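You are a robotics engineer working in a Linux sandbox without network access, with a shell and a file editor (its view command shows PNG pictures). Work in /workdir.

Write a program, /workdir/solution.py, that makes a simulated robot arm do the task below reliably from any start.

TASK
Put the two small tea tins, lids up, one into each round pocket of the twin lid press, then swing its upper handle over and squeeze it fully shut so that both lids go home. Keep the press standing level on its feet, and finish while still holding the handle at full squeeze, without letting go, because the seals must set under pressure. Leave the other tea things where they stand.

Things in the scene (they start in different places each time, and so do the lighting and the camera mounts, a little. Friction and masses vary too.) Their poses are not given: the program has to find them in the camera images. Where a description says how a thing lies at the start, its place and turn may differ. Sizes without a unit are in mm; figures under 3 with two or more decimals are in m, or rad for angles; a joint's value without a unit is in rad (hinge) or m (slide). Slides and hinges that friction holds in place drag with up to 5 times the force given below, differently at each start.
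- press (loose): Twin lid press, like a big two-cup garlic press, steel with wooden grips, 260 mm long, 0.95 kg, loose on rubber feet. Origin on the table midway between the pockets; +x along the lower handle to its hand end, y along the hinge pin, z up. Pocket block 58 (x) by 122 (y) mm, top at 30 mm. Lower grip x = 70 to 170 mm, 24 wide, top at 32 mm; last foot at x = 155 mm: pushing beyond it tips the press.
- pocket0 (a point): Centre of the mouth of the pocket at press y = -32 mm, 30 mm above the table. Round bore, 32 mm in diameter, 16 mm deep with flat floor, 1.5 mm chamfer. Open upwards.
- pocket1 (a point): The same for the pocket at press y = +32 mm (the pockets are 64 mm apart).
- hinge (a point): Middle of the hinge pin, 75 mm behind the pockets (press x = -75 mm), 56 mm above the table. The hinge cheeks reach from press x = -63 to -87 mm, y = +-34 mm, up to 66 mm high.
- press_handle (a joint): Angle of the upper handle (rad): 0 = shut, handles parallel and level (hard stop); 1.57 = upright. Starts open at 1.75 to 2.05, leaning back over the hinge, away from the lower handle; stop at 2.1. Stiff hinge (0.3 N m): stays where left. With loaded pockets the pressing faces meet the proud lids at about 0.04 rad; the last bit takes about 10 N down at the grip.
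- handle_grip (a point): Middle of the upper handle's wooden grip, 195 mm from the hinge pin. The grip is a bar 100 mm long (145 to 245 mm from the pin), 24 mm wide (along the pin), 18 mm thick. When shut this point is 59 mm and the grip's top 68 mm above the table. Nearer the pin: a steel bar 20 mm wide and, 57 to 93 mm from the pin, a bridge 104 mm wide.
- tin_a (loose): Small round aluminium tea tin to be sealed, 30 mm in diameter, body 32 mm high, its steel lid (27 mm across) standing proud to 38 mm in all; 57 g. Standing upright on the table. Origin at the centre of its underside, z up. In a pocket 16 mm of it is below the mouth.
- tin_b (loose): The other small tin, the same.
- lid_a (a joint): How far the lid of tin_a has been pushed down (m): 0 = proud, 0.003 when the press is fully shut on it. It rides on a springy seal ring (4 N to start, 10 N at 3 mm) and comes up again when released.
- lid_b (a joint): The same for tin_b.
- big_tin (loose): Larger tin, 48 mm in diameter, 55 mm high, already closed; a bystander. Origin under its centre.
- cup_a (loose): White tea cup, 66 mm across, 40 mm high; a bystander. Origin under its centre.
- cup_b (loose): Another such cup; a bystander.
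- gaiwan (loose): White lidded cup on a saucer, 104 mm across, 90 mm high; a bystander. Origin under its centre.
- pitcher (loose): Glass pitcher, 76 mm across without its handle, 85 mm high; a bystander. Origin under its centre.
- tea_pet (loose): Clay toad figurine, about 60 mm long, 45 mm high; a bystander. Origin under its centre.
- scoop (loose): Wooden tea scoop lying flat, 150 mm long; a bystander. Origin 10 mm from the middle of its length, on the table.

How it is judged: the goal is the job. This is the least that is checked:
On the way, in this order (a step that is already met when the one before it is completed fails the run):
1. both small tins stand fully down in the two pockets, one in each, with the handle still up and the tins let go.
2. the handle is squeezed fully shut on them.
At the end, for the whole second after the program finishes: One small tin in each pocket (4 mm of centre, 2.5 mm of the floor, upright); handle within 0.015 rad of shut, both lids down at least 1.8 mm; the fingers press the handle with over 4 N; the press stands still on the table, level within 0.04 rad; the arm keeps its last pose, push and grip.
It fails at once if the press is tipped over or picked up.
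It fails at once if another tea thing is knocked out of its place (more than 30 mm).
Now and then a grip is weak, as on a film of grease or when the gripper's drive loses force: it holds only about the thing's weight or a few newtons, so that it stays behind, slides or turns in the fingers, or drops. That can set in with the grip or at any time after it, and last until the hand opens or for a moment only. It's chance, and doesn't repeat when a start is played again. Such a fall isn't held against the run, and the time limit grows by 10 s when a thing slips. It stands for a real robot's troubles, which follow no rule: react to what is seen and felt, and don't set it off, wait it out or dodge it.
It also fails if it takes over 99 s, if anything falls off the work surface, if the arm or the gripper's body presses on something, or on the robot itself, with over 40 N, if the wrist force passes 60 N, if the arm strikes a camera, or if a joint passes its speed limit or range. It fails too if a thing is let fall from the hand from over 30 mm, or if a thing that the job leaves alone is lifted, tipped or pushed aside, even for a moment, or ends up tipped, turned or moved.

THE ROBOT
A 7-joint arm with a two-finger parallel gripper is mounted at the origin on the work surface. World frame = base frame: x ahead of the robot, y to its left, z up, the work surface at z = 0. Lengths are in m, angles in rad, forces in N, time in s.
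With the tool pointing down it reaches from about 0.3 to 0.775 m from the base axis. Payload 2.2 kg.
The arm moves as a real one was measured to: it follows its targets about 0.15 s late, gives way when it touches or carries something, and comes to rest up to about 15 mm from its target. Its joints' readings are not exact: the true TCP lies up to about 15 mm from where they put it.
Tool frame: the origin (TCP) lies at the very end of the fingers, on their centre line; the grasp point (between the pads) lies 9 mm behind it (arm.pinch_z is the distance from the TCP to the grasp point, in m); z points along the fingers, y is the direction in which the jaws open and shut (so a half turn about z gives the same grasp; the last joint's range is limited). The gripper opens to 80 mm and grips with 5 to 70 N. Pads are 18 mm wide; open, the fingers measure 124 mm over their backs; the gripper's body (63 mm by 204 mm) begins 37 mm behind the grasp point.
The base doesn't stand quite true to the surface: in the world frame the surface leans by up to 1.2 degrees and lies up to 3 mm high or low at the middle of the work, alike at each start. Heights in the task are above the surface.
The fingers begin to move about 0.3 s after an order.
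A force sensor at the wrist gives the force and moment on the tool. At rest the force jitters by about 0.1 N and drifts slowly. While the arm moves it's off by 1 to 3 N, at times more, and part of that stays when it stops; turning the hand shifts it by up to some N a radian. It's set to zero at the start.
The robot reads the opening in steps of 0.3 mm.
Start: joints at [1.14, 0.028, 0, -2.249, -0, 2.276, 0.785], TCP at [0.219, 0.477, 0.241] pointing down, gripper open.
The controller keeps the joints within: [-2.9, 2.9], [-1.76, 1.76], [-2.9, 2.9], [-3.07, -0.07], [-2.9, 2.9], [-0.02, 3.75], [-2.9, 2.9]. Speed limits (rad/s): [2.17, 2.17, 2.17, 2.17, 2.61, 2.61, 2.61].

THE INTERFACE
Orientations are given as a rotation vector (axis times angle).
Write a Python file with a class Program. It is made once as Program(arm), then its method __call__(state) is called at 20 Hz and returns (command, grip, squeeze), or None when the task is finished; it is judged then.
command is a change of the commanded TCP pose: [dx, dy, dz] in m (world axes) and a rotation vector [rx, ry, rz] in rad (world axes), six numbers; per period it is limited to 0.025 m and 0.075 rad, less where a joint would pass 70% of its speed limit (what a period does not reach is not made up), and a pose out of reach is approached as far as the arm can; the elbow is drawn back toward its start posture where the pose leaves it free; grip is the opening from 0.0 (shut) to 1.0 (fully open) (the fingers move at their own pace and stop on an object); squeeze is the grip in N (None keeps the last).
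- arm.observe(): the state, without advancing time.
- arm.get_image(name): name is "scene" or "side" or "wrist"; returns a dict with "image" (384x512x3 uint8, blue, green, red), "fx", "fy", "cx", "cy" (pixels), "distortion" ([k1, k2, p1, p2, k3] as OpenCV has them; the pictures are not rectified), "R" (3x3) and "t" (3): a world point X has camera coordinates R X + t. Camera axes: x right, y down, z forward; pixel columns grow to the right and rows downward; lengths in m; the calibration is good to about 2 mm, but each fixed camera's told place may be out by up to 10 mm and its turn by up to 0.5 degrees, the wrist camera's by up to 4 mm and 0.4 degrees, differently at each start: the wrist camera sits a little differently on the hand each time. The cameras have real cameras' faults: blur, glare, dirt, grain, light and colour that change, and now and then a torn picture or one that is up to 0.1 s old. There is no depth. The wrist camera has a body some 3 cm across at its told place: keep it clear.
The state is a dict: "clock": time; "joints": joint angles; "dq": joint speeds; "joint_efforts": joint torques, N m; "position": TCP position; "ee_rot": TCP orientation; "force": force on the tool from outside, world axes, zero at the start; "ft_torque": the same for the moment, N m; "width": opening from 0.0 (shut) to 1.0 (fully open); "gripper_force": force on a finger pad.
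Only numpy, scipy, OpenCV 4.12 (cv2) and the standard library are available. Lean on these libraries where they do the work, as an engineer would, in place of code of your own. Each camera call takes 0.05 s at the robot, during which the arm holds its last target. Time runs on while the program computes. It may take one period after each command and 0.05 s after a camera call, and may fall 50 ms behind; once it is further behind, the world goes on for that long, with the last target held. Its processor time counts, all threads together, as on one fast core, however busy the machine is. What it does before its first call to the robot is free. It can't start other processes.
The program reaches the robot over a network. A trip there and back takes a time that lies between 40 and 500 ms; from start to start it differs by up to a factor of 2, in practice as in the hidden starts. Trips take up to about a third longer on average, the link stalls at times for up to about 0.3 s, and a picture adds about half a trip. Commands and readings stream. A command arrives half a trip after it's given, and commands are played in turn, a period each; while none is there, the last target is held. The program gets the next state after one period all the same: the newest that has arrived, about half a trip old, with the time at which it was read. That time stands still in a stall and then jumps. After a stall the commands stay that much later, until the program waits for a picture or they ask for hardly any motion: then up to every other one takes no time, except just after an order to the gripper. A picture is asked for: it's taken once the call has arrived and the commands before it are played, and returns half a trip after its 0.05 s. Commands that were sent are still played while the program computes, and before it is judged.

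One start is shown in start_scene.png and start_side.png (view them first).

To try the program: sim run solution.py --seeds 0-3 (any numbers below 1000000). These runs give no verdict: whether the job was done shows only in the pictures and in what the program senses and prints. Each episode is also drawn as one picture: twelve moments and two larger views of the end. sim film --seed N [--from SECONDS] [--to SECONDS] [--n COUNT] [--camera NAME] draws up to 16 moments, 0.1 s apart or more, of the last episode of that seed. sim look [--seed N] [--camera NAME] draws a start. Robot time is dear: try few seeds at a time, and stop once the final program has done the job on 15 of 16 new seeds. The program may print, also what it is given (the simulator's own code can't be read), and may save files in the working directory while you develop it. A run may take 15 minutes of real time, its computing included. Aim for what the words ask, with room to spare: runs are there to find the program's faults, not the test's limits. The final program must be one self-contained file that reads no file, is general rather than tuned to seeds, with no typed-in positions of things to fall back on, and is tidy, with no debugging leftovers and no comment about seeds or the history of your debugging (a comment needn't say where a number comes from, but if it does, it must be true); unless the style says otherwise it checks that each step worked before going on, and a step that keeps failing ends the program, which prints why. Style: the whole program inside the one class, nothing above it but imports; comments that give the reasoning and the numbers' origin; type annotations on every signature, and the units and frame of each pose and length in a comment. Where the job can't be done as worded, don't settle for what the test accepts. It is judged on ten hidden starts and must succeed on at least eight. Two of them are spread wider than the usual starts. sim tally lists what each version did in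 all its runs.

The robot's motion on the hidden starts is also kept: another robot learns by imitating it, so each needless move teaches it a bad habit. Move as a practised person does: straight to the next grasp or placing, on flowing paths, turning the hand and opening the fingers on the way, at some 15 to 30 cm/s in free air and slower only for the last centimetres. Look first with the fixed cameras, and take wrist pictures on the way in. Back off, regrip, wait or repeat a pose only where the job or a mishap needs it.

View /workdir/start_scene.png

View /workdir/start_side.png

```bash
cd /workdir; ls -la; sim --help; sim run --help; sim film --help; sim look --help; nproc; python3 -V
```

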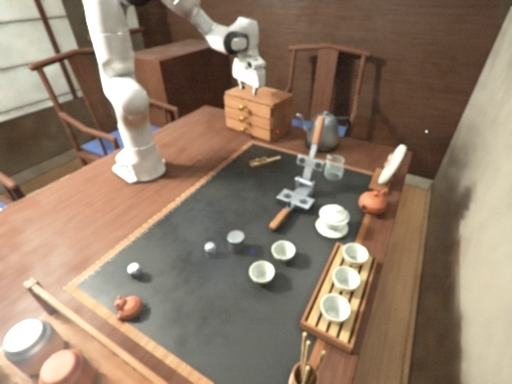

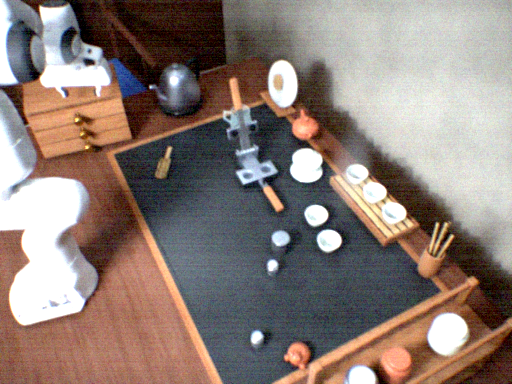

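```text
total 652
drwxr-xr-x  3 agent agent   4096 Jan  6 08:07 .
drwxr-xr-x 23 root  root    4096 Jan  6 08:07 ..
drwxr-xr-x  2 agent agent   4096 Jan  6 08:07 pics
-rw-r--r--  1 agent agent 277926 Jan  1  1970 start_scene.png
-rw-r--r--  1 agent agent 375353 Jan  1  1970 start_side.png
usage: sim [-h] {run,look,film,tally} ...

positional arguments:
  {run,look,film,tally}

options:
  -h, --help            show this help message and exit
usage: sim run [-h] [--seeds SEEDS] [--film] program

positional arguments:
  program

options:
  -h, --help     show this help message and exit
  --seeds SEEDS
  --film
usage: sim film [-h] [--seed SEED] [--from START] [--to STOP] [--n N]
                [--camera CAMERA]

options:
  -h, --help       show this help message and exit
  --seed SEED
  --from START
  --to STOP
  --n N
  --camera CAMERA
usage: sim look [-h] [--seed SEED] [--camera CAMERA]

options:
  -h, --help       show this help message and exit
  --seed SEED
  --camera CAMERA
4
Python 3.13.15
```

```bash
cd /workdir; for s in 1 2 3; do sim look --seed $s; done; sim look --seed 1 --camera wrist; sim tally; ls -la pics; python3 -c "import matplotlib; print('mpl')"; pip list 2>/dev/null
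```

```text
picture: /workdir/pics/look_1.png
picture: /workdir/pics/look_2.png
picture: /workdir/pics/look_3.png
picture: /workdir/pics/look_4.png
no runs yet
total 1132
drwxr-xr-x 2 agent agent   4096 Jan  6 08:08 .
drwxr-xr-x 3 agent agent   4096 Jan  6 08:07 ..
-rw-r--r-- 1 agent agent 268947 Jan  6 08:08 look_1.png
-rw-r--r-- 1 agent agent 280950 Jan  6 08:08 look_2.png
-rw-r--r-- 1 agent agent 277117 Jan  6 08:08 look_3.png
-rw-r--r-- 1 agent agent 317805 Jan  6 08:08 look_4.png
Traceback (most recent call last):
  File "<string>", line 1, in <module>
    import matplotlib; print('mpl')
    ^^^^^^^^^^^^^^^^^
ModuleNotFoundError: No module named 'matplotlib'
```

View /workdir/pics/look_1.png

View /workdir/pics/look_2.png

View /workdir/pics/look_3.png

View /workdir/pics/look_4.png

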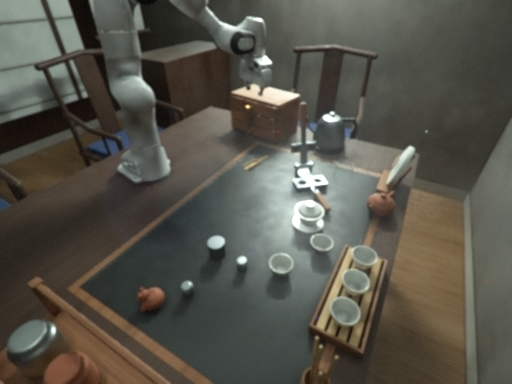

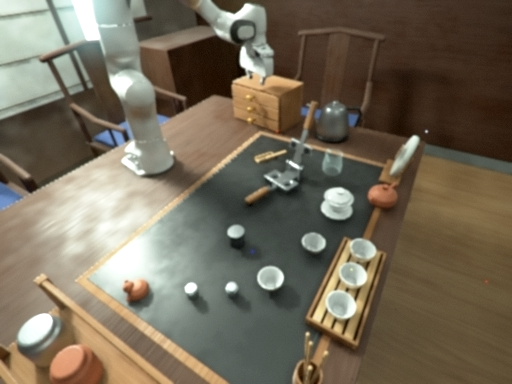

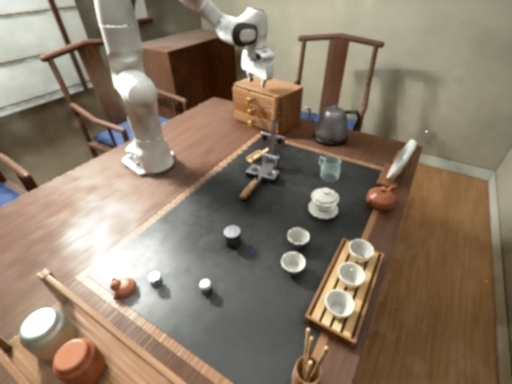

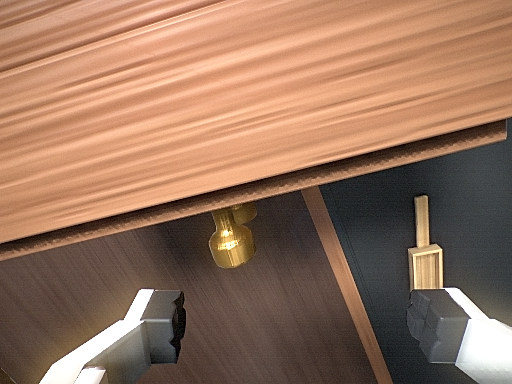

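```bash
cd /workdir; mkdir -p dev data; cat > dev/snap.py <<'E'
import pickle, os, time, numpy as np
class Program:
    def __init__(self, arm):
        self.arm=arm
    def __call__(self, s):
        d={'state':s}
        print([a for a in dir(self.arm) if not a.startswith('_')], self.arm.pinch_z)
        for n in ('scene','side','wrist'):
            d[n]=self.arm.get_image(n); print(n, self.arm.observe()['clock'])
        k=len([f for f in os.listdir('/workdir/data') if f.startswith('snap')])
        pickle.dump(d,open('/workdir/data/snap%03d_%d.pkl'%(k,os.getpid()),'wb'))
        return None
E
time sim run dev/snap.py --seeds 0-3; ls data; python3 - <<'E'
import pickle,glob,numpy as np
np.set_printoptions(precision=4,suppress=True)
from scipy.spatial.transform import Rotation as Ro
for f in sorted(glob.glob('/workdir/data/snap*')):
    d=pickle.load(open(f,'rb')); s=d['state']
    print(f); print(s)
    for n in ('scene','side','wrist'):
        c=d[n]; R=np.array(c['R']); t=np.array(c['t']); print(n,c['fx'],c['fy'],c['cx'],c['cy'],np.array(c['distortion']),-R.T@t, R[2], list(c))
    Re=Ro.from_rotvec(s['ee_rot']).as_matrix()
    print(Re.T@(-R.T@t-s['position'])); print(Re.T@R.T); print(Re)
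E
```

```text
seed 0: ran (1.76 s)
  peaks (forces smoothed over 0.04 s; joint_speed as a share of its limit): {'wrist_N': 0.04, 'joint_speed': 0.0}
  printed:
    ['PlanningError', 'get_image', 'observe', 'pinch_z'] 0.0088
    scene 0.1167
    side 0.275
    wrist 0.425
seed 1: ran (1.72 s)
  peaks (forces smoothed over 0.04 s; joint_speed as a share of its limit): {'wrist_N': 0.04, 'joint_speed': 0.0}
  printed:
    ['PlanningError', 'get_image', 'observe', 'pinch_z'] 0.0088
    scene 0.1167
    side 0.25
    wrist 0.3917
seed 2: ran (1.82 s)
  peaks (forces smoothed over 0.04 s; joint_speed as a share of its limit): {'wrist_N': 0.04, 'joint_speed': 0.0}
  printed:
    ['PlanningError', 'get_image', 'observe', 'pinch_z'] 0.0088
    scene 0.125
    side 0.3
    wrist 0.475
seed 3: ran (1.81 s)
  peaks (forces smoothed over 0.04 s; joint_speed as a share of its limit): {'wrist_N': 0.04, 'joint_speed': 0.0}
  printed:
    ['PlanningError', 'get_image', 'observe', 'pinch_z'] 0.0088
    scene 0.125
    side 0.3
    wrist 0.4667
4 run
snap000_1123.pkl
snap001_1127.pkl
snap002_1126.pkl
snap003_1121.pkl
/workdir/data/snap000_1123.pkl
{'clock': 0.0, 'joints': array([ 1.1399,  0.031 ,  0.0001, -2.2482,  0.    ,  2.2764,  0.7854]), 'dq': array([-0.0008, -0.0002,  0.0008,  0.0005,  0.0006,  0.0007,  0.0003]), 'joint_efforts': array([  0.374 , -29.9953,   0.5006,  21.348 ,   0.5131,   2.4262,
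        -0.0301]), 'position': array([0.2192, 0.477 , 0.2397]), 'ee_rot': array([ 2.6436,  1.6945, -0.0037]), 'force': array([0., 0., 0.]), 'ft_torque': array([ 0.0055, -0.0127,  0.0038]), 'gripper_force': 0.0, 'width': 1.0017391304347827}
scene 281.728 281.728 262.73199999999997 185.804 [0. 0. 0. 0. 0.] [ 0.8887 -0.6363  0.6597] [-0.39    0.7024 -0.5954] ['image', 'fx', 'fy', 'cx', 'cy', 'distortion', 'R', 't']
side 485.0133333333333 484.5973333333333 255.55333333333334 187.38266666666667 [0. 0. 0. 0. 0.] [ 0.1298 -0.8509  1.1512] [ 0.3187  0.5963 -0.7368] ['image', 'fx', 'fy', 'cx', 'cy', 'distortion', 'R', 't']
wrist 314.368 313.49600000000004 249.52399999999997 193.50799999999998 [-0.0515  0.0546 -0.0006  0.0004 -0.0178] [0.2337 0.5532 0.3317] [-0.1447 -0.312  -0.939 ] ['image', 'fx', 'fy', 'cx', 'cy', 'distortion', 'R', 't']
[ 0.075  -0.0186 -0.0923]
[[-0.0005 -0.94   -0.3413]
 [ 1.     -0.0001 -0.0012]
 [ 0.0011 -0.3413  0.94  ]]
[[ 0.4176  0.9086 -0.0012]
 [ 0.9086 -0.4176 -0.0025]
 [-0.0028 -0.     -1.    ]]
/workdir/data/snap001_1127.pkl
{'clock': 0.0, 'joints': array([ 1.1399,  0.031 ,  0.0001, -2.2482,  0.    ,  2.2764,  0.7854]), 'dq': array([ 0.0001,  0.0003, -0.0002, -0.0007,  0.0001, -0.0004, -0.0001]), 'joint_efforts': array([  0.4225, -30.0229,   0.4459,  21.2291,   0.477 ,   2.4411,
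        -0.0184]), 'position': array([0.2192, 0.477 , 0.2397]), 'ee_rot': array([ 2.6437,  1.6945, -0.0037]), 'force': array([0., 0., 0.]), 'ft_torque': array([-0.0037, -0.0051, -0.0078]), 'gripper_force': 0.0, 'width': 1.0017391304347827}
scene 281.728 281.728 262.73199999999997 185.804 [0. 0. 0. 0. 0.] [ 0.9024 -0.621   0.6853] [-0.3967  0.6637 -0.6341] ['image', 'fx', 'fy', 'cx', 'cy', 'distortion', 'R', 't']
side 485.0133333333333 484.5973333333333 255.55333333333334 187.38266666666667 [0. 0. 0. 0. 0.] [ 0.1098 -0.8373  1.1386] [ 0.3356  0.589  -0.7352] ['image', 'fx', 'fy', 'cx', 'cy', 'distortion', 'R', 't']
wrist 314.368 313.49600000000004 249.52399999999997 193.50799999999998 [-0.0515  0.0546 -0.0006  0.0004 -0.0178] [0.2337 0.5532 0.3317] [-0.1447 -0.312  -0.939 ] ['image', 'fx', 'fy', 'cx', 'cy', 'distortion', 'R', 't']
[ 0.075  -0.0187 -0.0922]
[[-0.0005 -0.94   -0.3413]
 [ 1.     -0.0001 -0.0012]
 [ 0.0011 -0.3413  0.94  ]]
[[ 0.4176  0.9086 -0.0012]
 [ 0.9086 -0.4176 -0.0025]
 [-0.0028 -0.     -1.    ]]
/workdir/data/snap002_1126.pkl
{'clock': 0.0, 'joints': array([ 1.1399,  0.031 ,  0.0001, -2.2482, -0.    ,  2.2764,  0.7854]), 'dq': array([ 0.0005,  0.0002,  0.0004, -0.0009,  0.0005,  0.0003,  0.    ]), 'joint_efforts': array([  0.3654, -30.0469,   0.4166,  21.2804,   0.4785,   2.4085,
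        -0.0901]), 'position': array([0.2192, 0.477 , 0.2397]), 'ee_rot': array([ 2.6436,  1.6945, -0.0037]), 'force': array([0., 0., 0.]), 'ft_torque': array([ 0.0014,  0.0073, -0.004 ]), 'gripper_force': 0.0, 'width': 1.0017391304347827}
scene 281.728 281.728 262.73199999999997 185.804 [0. 0. 0. 0. 0.] [ 0.9019 -0.6065  0.6836] [-0.4017  0.6596 -0.6352] ['image', 'fx', 'fy', 'cx', 'cy', 'distortion', 'R', 't']
side 485.0133333333333 484.5973333333333 255.55333333333334 187.38266666666667 [0. 0. 0. 0. 0.] [ 0.127  -0.8443  1.1736] [ 0.3324  0.5809 -0.743 ] ['image', 'fx', 'fy', 'cx', 'cy', 'distortion', 'R', 't']
wrist 314.368 313.49600000000004 249.52399999999997 193.50799999999998 [-0.0515  0.0546 -0.0006  0.0004 -0.0178] [0.2337 0.5532 0.3317] [-0.1447 -0.312  -0.939 ] ['image', 'fx', 'fy', 'cx', 'cy', 'distortion', 'R', 't']
[ 0.075  -0.0186 -0.0922]
[[-0.0005 -0.94   -0.3413]
 [ 1.     -0.0001 -0.0012]
 [ 0.0011 -0.3413  0.94  ]]
[[ 0.4176  0.9086 -0.0012]
 [ 0.9086 -0.4176 -0.0025]
 [-0.0028  0.     -1.    ]]
/workdir/data/snap003_1121.pkl
{'clock': 0.0, 'joints': array([ 1.1399,  0.031 ,  0.0001, -2.2481, -0.    ,  2.2764,  0.7854]), 'dq': array([-0.0009, -0.0005, -0.0008, -0.0003,  0.0005,  0.0014,  0.0001]), 'joint_efforts': array([  0.3664, -30.0515,   0.4736,  21.281 ,   0.4631,   2.4046,
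        -0.0293]), 'position': array([0.2192, 0.477 , 0.2397]), 'ee_rot': array([ 2.6436,  1.6945, -0.0037]), 'force': array([0., 0., 0.]), 'ft_torque': array([-0.0037, -0.0024, -0.0056]), 'gripper_force': 0.0, 'width': 1.0017391304347827}
scene 281.728 281.728 262.73199999999997 185.804 [0. 0. 0. 0. 0.] [ 0.8837 -0.6157  0.7017] [-0.3862  0.6694 -0.6346] ['image', 'fx', 'fy', 'cx', 'cy', 'distortion', 'R', 't']
side 485.0133333333333 484.5973333333333 255.55333333333334 187.38266666666667 [0. 0. 0. 0. 0.] [ 0.1303 -0.865   1.1365] [ 0.3197  0.605  -0.7293] ['image', 'fx', 'fy', 'cx', 'cy', 'distortion', 'R', 't']
wrist 314.368 313.49600000000004 249.52399999999997 193.50799999999998 [-0.0515  0.0546 -0.0006  0.0004 -0.0178] [0.2337 0.5532 0.3317] [-0.1447 -0.312  -0.939 ] ['image', 'fx', 'fy', 'cx', 'cy', 'distortion', 'R', 't']
[ 0.075  -0.0186 -0.0922]
[[-0.0005 -0.94   -0.3413]
 [ 1.     -0.0001 -0.0012]
 [ 0.0011 -0.3413  0.94  ]]
[[ 0.4176  0.9086 -0.0012]
 [ 0.9086 -0.4176 -0.0025]
 [-0.0028 -0.     -1.    ]]

real	0m4.003s
user	0m0.026s
sys	0m0.008s
```

```bash
cd /workdir; sed -i '/print(\[a/d; s/; print(n, self.arm.observe()\[.clock.\])//' dev/snap.py; sed -i "s/        return None/        print(k, os.getpid())\n        return None/" dev/snap.py; sim run dev/snap.py --seeds 4-19 | grep -v -e peaks -e printed | paste - - ; cat > dev/rect.py <<'E'
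import pickle,glob,numpy as np,cv2,sys
def top(c,z=0.0,res=0.002):
    xs=np.arange(0.85,0.15,-res); ys=np.arange(0.55,-0.55,-res)
    X,Y=np.meshgrid(xs,ys,indexing='ij')
    P=np.stack([X,Y,np.full_like(X,z)],-1)@np.array(c['R']).T+c['t']
    u=c['fx']*P[...,0]/P[...,2]+c['cx']; v=c['fy']*P[...,1]/P[...,2]+c['cy']
    return cv2.remap(c['image'],u.astype('f'),v.astype('f'),cv2.INTER_CUBIC)
fs=sorted(glob.glob('/workdir/data/snap*'))
for cam in ('side','scene'):
  ims=[]
  for i,f in enumerate(fs):
    d=pickle.load(open(f,'rb')); im=top(d[cam],0.0,0.0025); cv2.putText(im,str(i),(5,20),0,0.7,(0,255,255),2); ims.append(im)
  cv2.imwrite('/workdir/pics/top_%s.png'%cam,np.vstack([np.hstack(ims[i:i+4]) for i in range(0,20,4)]))
E
python3 dev/rect.py
```

View /workdir/pics/top_side.png

View /workdir/pics/top_scene.png

```text
seed 4: ran (1.75 s)	    6 1755
seed 5: ran (1.92 s)	    5 1757
seed 6: ran (1.76 s)	    7 1759
seed 7: ran (1.81 s)	    4 1756
seed 8: ran (1.84 s)	    8 2400
seed 9: ran (1.9 s)	    11 2403
seed 10: ran (1.72 s)	    9 2406
seed 11: ran (1.9 s)	    10 2409
seed 12: ran (1.82 s)	    12 3000
seed 13: ran (1.91 s)	    13 3003
seed 14: ran (1.88 s)	    15 3006
seed 15: ran (1.79 s)	    14 3009
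seed 16: ran (1.77 s)	    16 3600
seed 17: ran (1.76 s)	    19 3603
seed 18: ran (1.83 s)	    18 3606
seed 19: ran (1.89 s)	    17 3609
16 run
```

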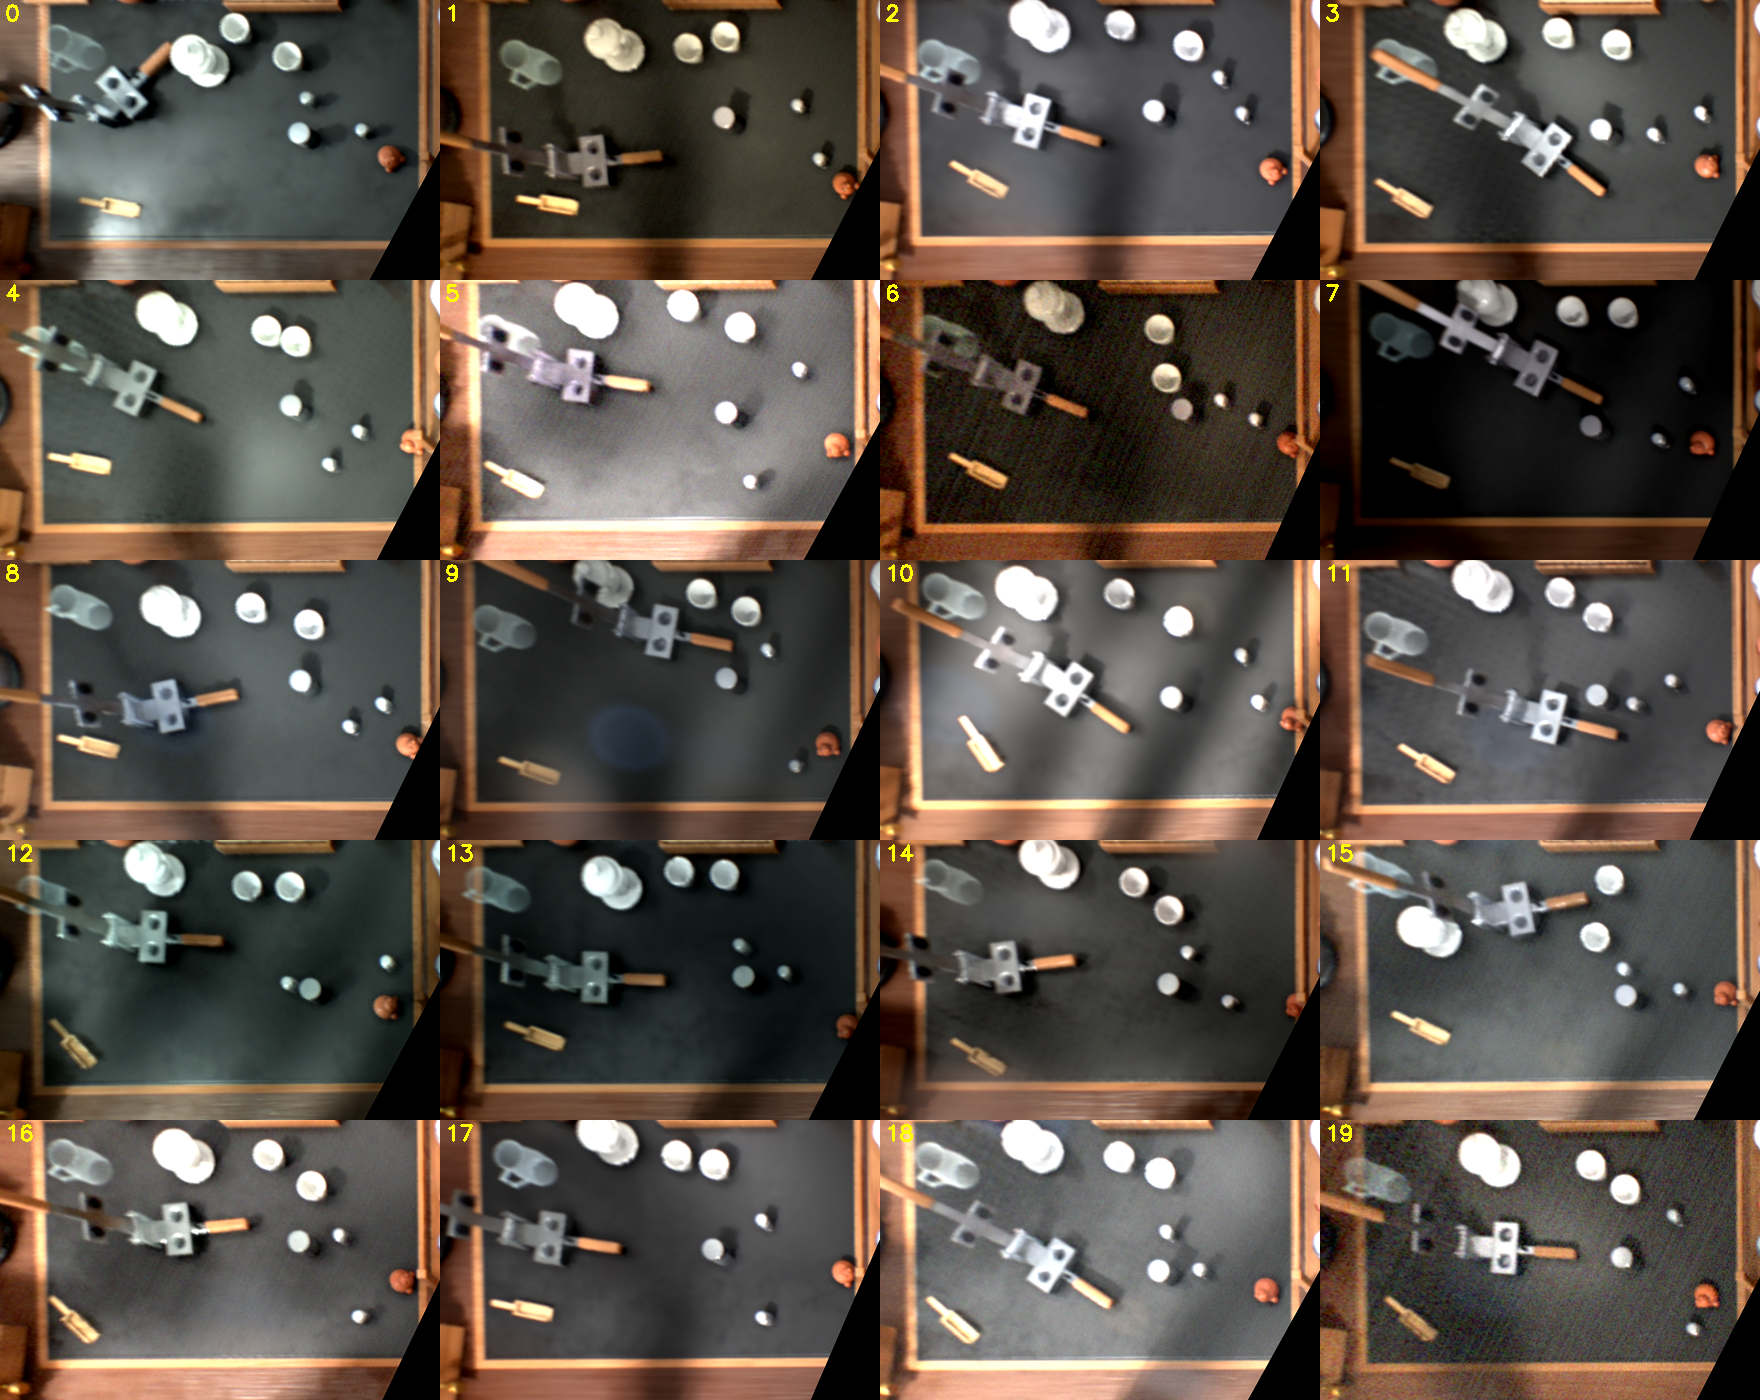

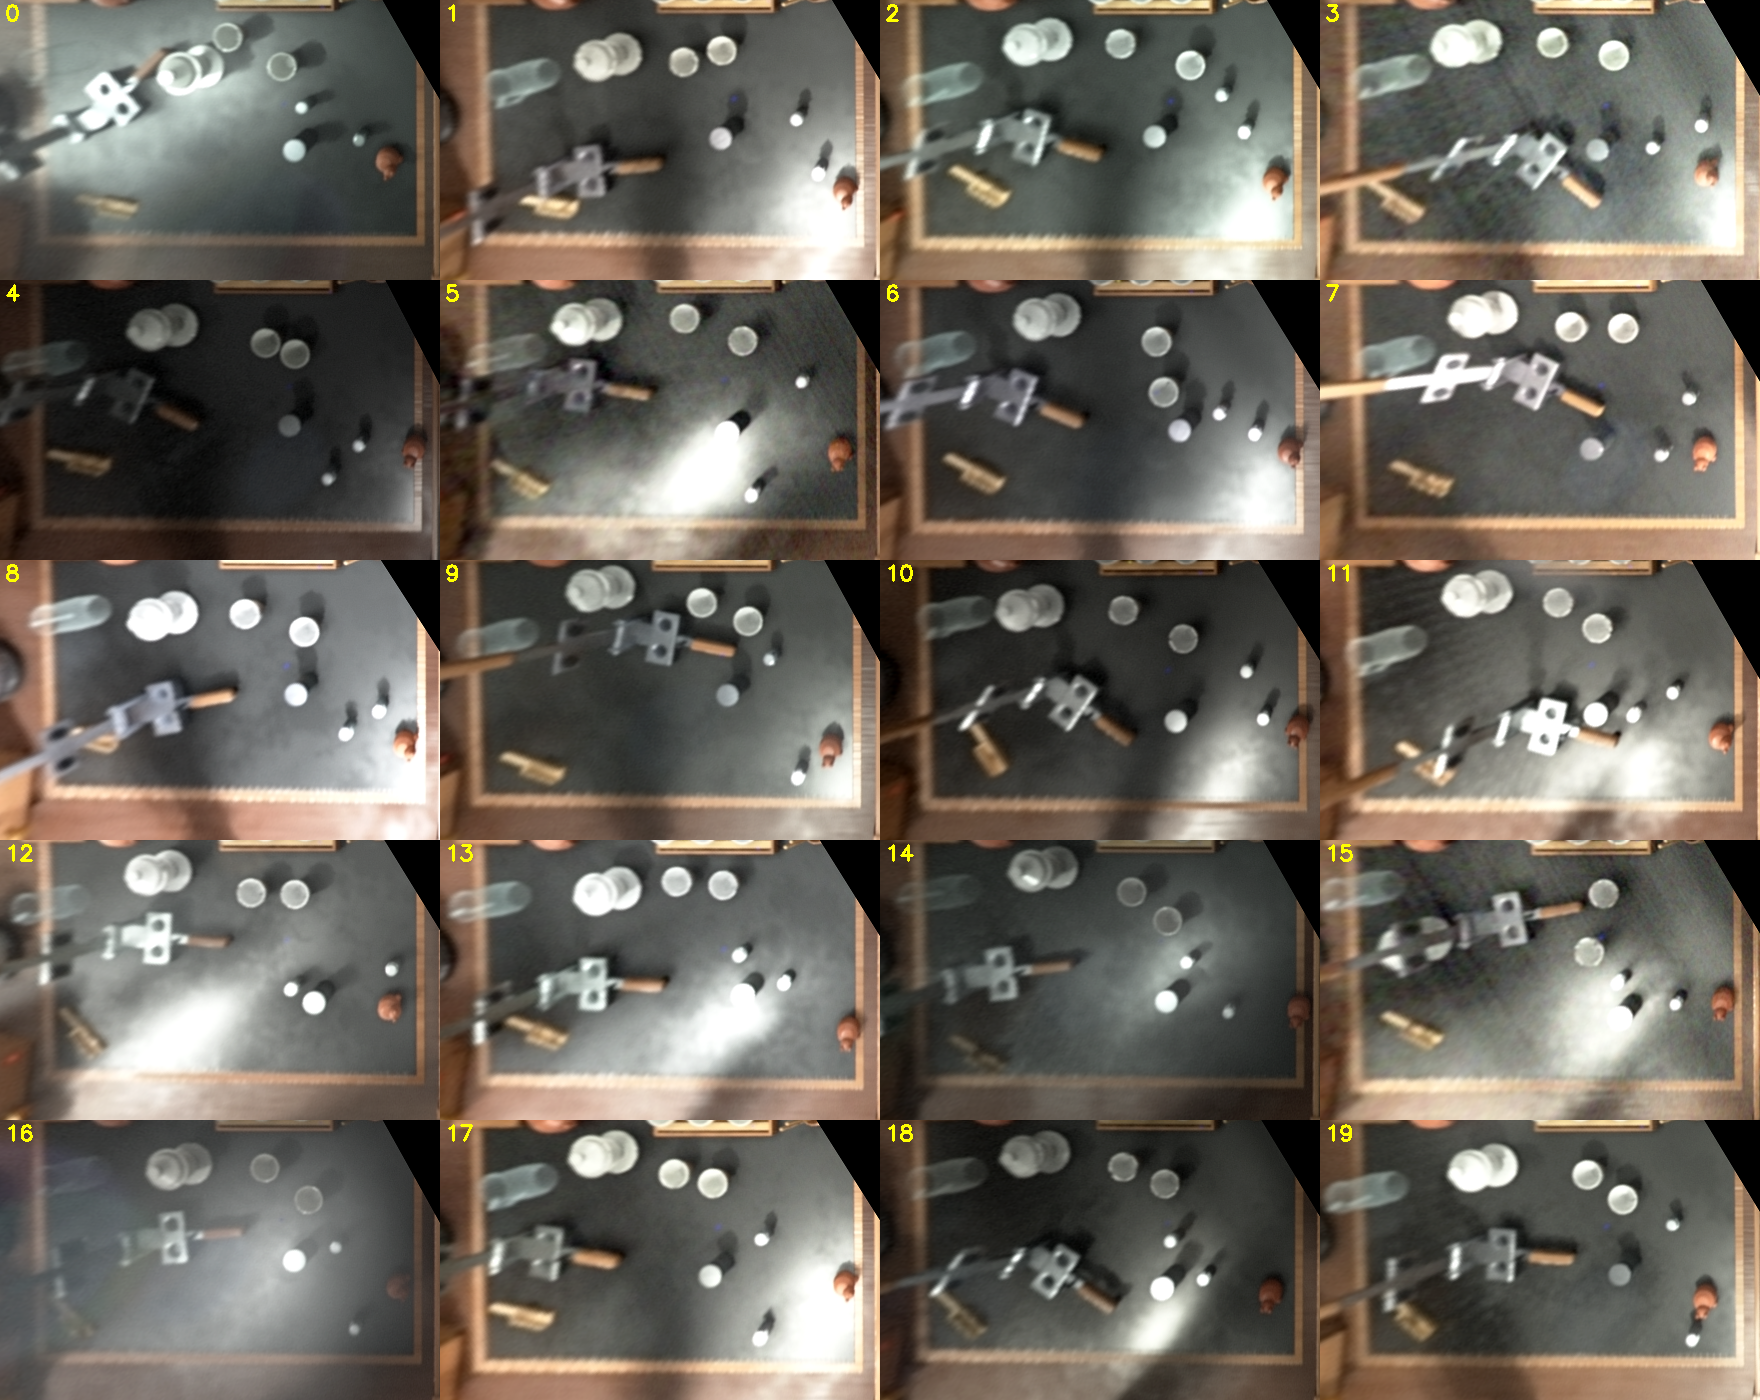

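```bash
cd /workdir; cat > dev/coarse.py <<'E'
import pickle,glob,time,numpy as np,cv2
from scipy import ndimage
RES=0.0025; X0,X1,Y0,Y1=0.22,0.82,-0.52,0.50
def project(c,P):
    Q=P@np.asarray(c['R']).T+c['t']
    x=Q[...,0]/Q[...,2]; y=Q[...,1]/Q[...,2]
    k1,k2,p1,p2,k3=c['distortion']; r2=x*x+y*y; g=1+r2*(k1+r2*(k2+r2*k3))
    return np.stack([c['fx']*(x*g+2*p1*x*y+p2*(r2+2*x*x))+c['cx'],c['fy']*(y*g+p1*(r2+2*y*y)+2*p2*x*y)+c['cy']],-1)
def sample(c,im,P):
    uv=project(c,P).astype('f')
    return cv2.remap(im,uv[...,0],uv[...,1],cv2.INTER_LINEAR,borderMode=cv2.BORDER_REPLICATE)
def plan(c,im,z):
    X,Y=np.meshgrid(np.arange(X0,X1,RES),np.arange(Y0,Y1,RES),indexing='ij')
    return sample(c,im,np.stack([X,Y,np.full_like(X,z)],-1))
def chans(c):
    im=cv2.GaussianBlur(c['image'].astype('f'),(0,0),0.6)
    g=im.mean(2); c['L']=np.log(g+15); c['O']=(im[...,2]-im[...,0])/(g+20)
def ringstat(m,r,n=12):
    out=[]
    for a in np.arange(n)*2*np.pi/n:
        M=np.float32([[1,0,r/RES*np.cos(a)],[0,1,r/RES*np.sin(a)]])
        out.append(cv2.warpAffine(m,M,m.shape[::-1],borderMode=cv2.BORDER_REPLICATE))
    return np.sort(out,0)
def peaks(s,n,size=7):
    i,j=np.nonzero(s==cv2.dilate(s,np.ones((size,size))))
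    k=np.argsort(-s[i,j])[:n]
    return np.stack([X0+i[k]*RES,Y0+j[k]*RES],1),s[i[k],j[k]]
def model():
    x,y=np.meshgrid(np.arange(-28,190,4.),np.arange(-72,73,4.))
    x=x.ravel();y=y.ravel();r=np.hypot(x,abs(y)-32)
    top=(abs(x)<27)&(abs(y)<59)&(r>18); hole=r<13
    out=((abs(y)>66)&(x<40))|((x>44)&(x<56)&(abs(y)>20))
    grip=(x>74)&(x<166)&(abs(y)<9); fl=((x>74)&(abs(y)>22)&(abs(y)<32))|((x>180)&(abs(y)<30))|((abs(x)<28)&(abs(y)<9))
    P=np.stack([x,y,0*x+30],1)/1000
    a=top|hole|out;b=grip|fl
    return P[a],top[a]*1.,P[b],grip[b]*1.
PA,WA,PB,WB=model()
def ncc(v,w):
    v=v-v.mean(1,keepdims=True);w=w-w.mean()
    return v@w/np.linalg.norm(w)/np.sqrt((v*v).sum(1)+v.shape[1]*0.03**2)
def place(H,P):
    c,s=np.cos(H[:,2:3]),np.sin(H[:,2:3])
    return np.stack([H[:,0:1]+c*P[:,0]-s*P[:,1],H[:,1:2]+s*P[:,0]+c*P[:,1],0*c+P[:,2]],-1)
def pscore(c,H):
    return ncc(sample(c,c['L'],place(H,PA)),WA)+ncc(sample(c,c['O'],place(H,PB)),WB)
def refine(c,h):
    g=np.stack(np.meshgrid(*[[-1,0,1]]*3),-1).reshape(-1,3)*[1,1,9]
    for st in (.004,.004,.004,.002,.002,.001,.001):
        H=h+g*st; s=pscore(c,H); h=H[s.argmax()]
    return h,s.max()
def press(c):
    m=cv2.GaussianBlur(plan(c,c['L'],0.03),(0,0),1.2)
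    s=ringstat(m,0.022)[2:8].mean(0)-cv2.GaussianBlur(m,(0,0),2)
    p,_=peaks(s,80)
    d=p[:,None]-p[None]; i,j=np.nonzero(abs(np.linalg.norm(d,axis=2)-0.064)<0.014)
    H=np.column_stack([(p[i]+p[j])/2,np.arctan2(d[i,j,1],d[i,j,0])+np.pi/2])
    s=pscore(c,H)
    return max((refine(c,h) for h in H[np.argsort(-s)[:4]]),key=lambda r:r[1])
def tinmap(c):
    m=cv2.GaussianBlur(plan(c,c['L'],0.038),(0,0),1.2)
    ring=ringstat(m,0.023,16)
    o=cv2.GaussianBlur(plan(c,c['O'],0.038),(0,0),2); o=abs(o-np.median(o))
    return np.maximum(cv2.GaussianBlur(m,(0,0),1.5)-ring[-3:].mean(0),0)*np.clip(1.5-o/0.25,0,1)
if __name__=='__main__':
  np.set_printoptions(precision=3,suppress=True,linewidth=200)
  for k,f in enumerate(sorted(glob.glob('/workdir/data/snap*'))):
    d=pickle.load(open(f,'rb'));t=time.process_time();r=[];maps=[]
    for n in('side','scene'):
        c=d[n];chans(c);r.append(press(c));maps.append(tinmap(c))
    h=r[0][0]
    K=cv2.getStructuringElement(cv2.MORPH_ELLIPSE,(19,19))
    s=np.sqrt((maps[0])*(cv2.dilate(maps[1],K)+0.03))
    p,v=peaks(s,12,15)
    q=(p-h[:2])@np.array([[np.cos(h[2]),-np.sin(h[2])],[np.sin(h[2]),np.cos(h[2])]])
    ok=~((q[:,0]>-.1)&(q[:,0]<.04)&(abs(q[:,1])<.07)|((q[:,0]>0)&(q[:,0]<.175)&(abs(q[:,1])<.02)))
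    print(k,r[0][0],'%.2f'%r[0][1],r[1][0]-r[0][0],'%.2f'%r[1][1],'|',p[ok][:3].ravel(),v[ok][:4],'%.2f'%(time.process_time()-t))
E
python3 dev/coarse.py
```

```text
0 [ 0.607  0.218 -0.841] 1.68 [0.011 0.008 0.009] 1.71 | [ 0.515 -0.365  0.59  -0.232  0.505 -0.218] [0.908 0.824 0.264 0.143] 0.15
1 [ 0.438  0.138 -1.482] 1.77 [0.004 0.001 0.045] 1.63 | [ 0.573 -0.36   0.44  -0.41   0.542 -0.182] [0.79  0.336 0.207 0.141] 0.14
2 [0.537 0.145 4.432] 1.78 [-0.012 -0.009  0.06 ] 1.69 | [ 0.64  -0.312  0.552 -0.368  0.542  0.248] [0.798 0.651 0.158 0.112] 0.13
3 [ 0.467 -0.04   4.06 ] 1.82 [0.    0.01  0.011] 1.76 | [ 0.503 -0.302  0.552 -0.415  0.515 -0.175] [0.721 0.643 0.158 0.111] 0.13
4 [0.568 0.184 4.273] 1.78 [ 0.006 -0.004  0.031] 1.68 | [ 0.46  -0.36   0.38  -0.287  0.522 -0.198] [0.905 0.846 0.198 0.141] 0.14
5 [0.598 0.175 4.575] 1.59 [ 0.001 -0.012  0.031] 1.63 | [ 0.613 -0.363  0.34  -0.242  0.505  0.42 ] [0.777 0.329 0.098 0.068] 0.14
6 [0.571 0.169 4.345] 1.72 [-0.     0.005  0.033] 1.70 | [ 0.54  -0.323  0.493 -0.405  0.515 -0.225] [0.651 0.556 0.204 0.139] 0.13
7 [ 0.616 -0.014  4.258] 1.83 [-0.008 -0.004  0.037] 1.79 | [ 0.575 -0.383  0.44  -0.312  0.473 -0.15 ] [0.967 0.928 0.187 0.101] 0.13
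8 [ 0.476  0.104 -1.383] 1.80 [0.023 0.002 0.032] 1.64 | [ 0.425 -0.338  0.478 -0.417  0.432  0.31 ] [0.528 0.4   0.151 0.143] 0.13
9 [ 0.657 -0.026  4.525] 1.87 [ 0.007 -0.008  0.02 ] 1.82 | [ 0.61  -0.285  0.33  -0.353  0.54  -0.185] [0.888 0.519 0.225 0.166] 0.12
10 [0.517 0.055 4.088] 1.84 [-0.008 -0.018  0.067] 1.74 | [ 0.595 -0.368  0.485 -0.408  0.762 -0.088] [0.884 0.579 0.124 0.094] 0.13
11 [ 0.45  -0.045  4.467] 1.83 [ 0.005 -0.001  0.063] 1.62 | [ 0.537 -0.34   0.48  -0.25   0.46   0.167] [0.784 0.609 0.125 0.116] 0.12
12 [0.596 0.141 4.636] 1.77 [ 0.02  -0.018  0.032] 1.82 | [ 0.532 -0.427  0.483 -0.19   0.583  0.243] [1.073 0.841 0.198 0.164] 0.13
13 [0.497 0.135 4.681] 1.78 [ 0.011 -0.002  0.049] 1.70 | [ 0.573 -0.22   0.508 -0.325  0.505  0.348] [0.729 0.649 0.256 0.123] 0.13
14 [ 0.521  0.207 -1.455] 1.69 [0.011 0.    0.032] 1.80 | [ 0.44  -0.335  0.557 -0.235  0.48  -0.19 ] [0.966 0.672 0.223 0.121] 0.13
15 [ 0.663  0.031 -1.4  ] 1.80 [0.001 0.011 0.033] 1.77 | [ 0.468 -0.363  0.515 -0.228  0.74   0.25 ] [0.689 0.245 0.121 0.103] 0.13
16 [ 0.566  0.08  -1.487] 1.70 [0.005 0.006 0.038] 1.64 | [ 0.55  -0.315  0.353 -0.36   0.535 -0.218] [0.654 0.622 0.145 0.102] 0.13
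17 [0.545 0.244 4.572] 1.75 [-0.009 -0.002  0.061] 1.60 | [ 0.583 -0.273  0.348 -0.275  0.557  0.478] [0.654 0.406 0.095 0.08 ] 0.13
18 [0.478 0.095 4.155] 1.74 [ 0.011 -0.016  0.047] 1.70 | [ 0.557 -0.185  0.465 -0.265  0.54   0.32 ] [0.638 0.614 0.154 0.126] 0.13
19 [0.52  0.063 4.636] 1.84 [0.011 0.001 0.036] 1.72 | [ 0.595 -0.35   0.32  -0.395  0.495 -0.223] [0.845 0.822 0.196 0.122] 0.13
```

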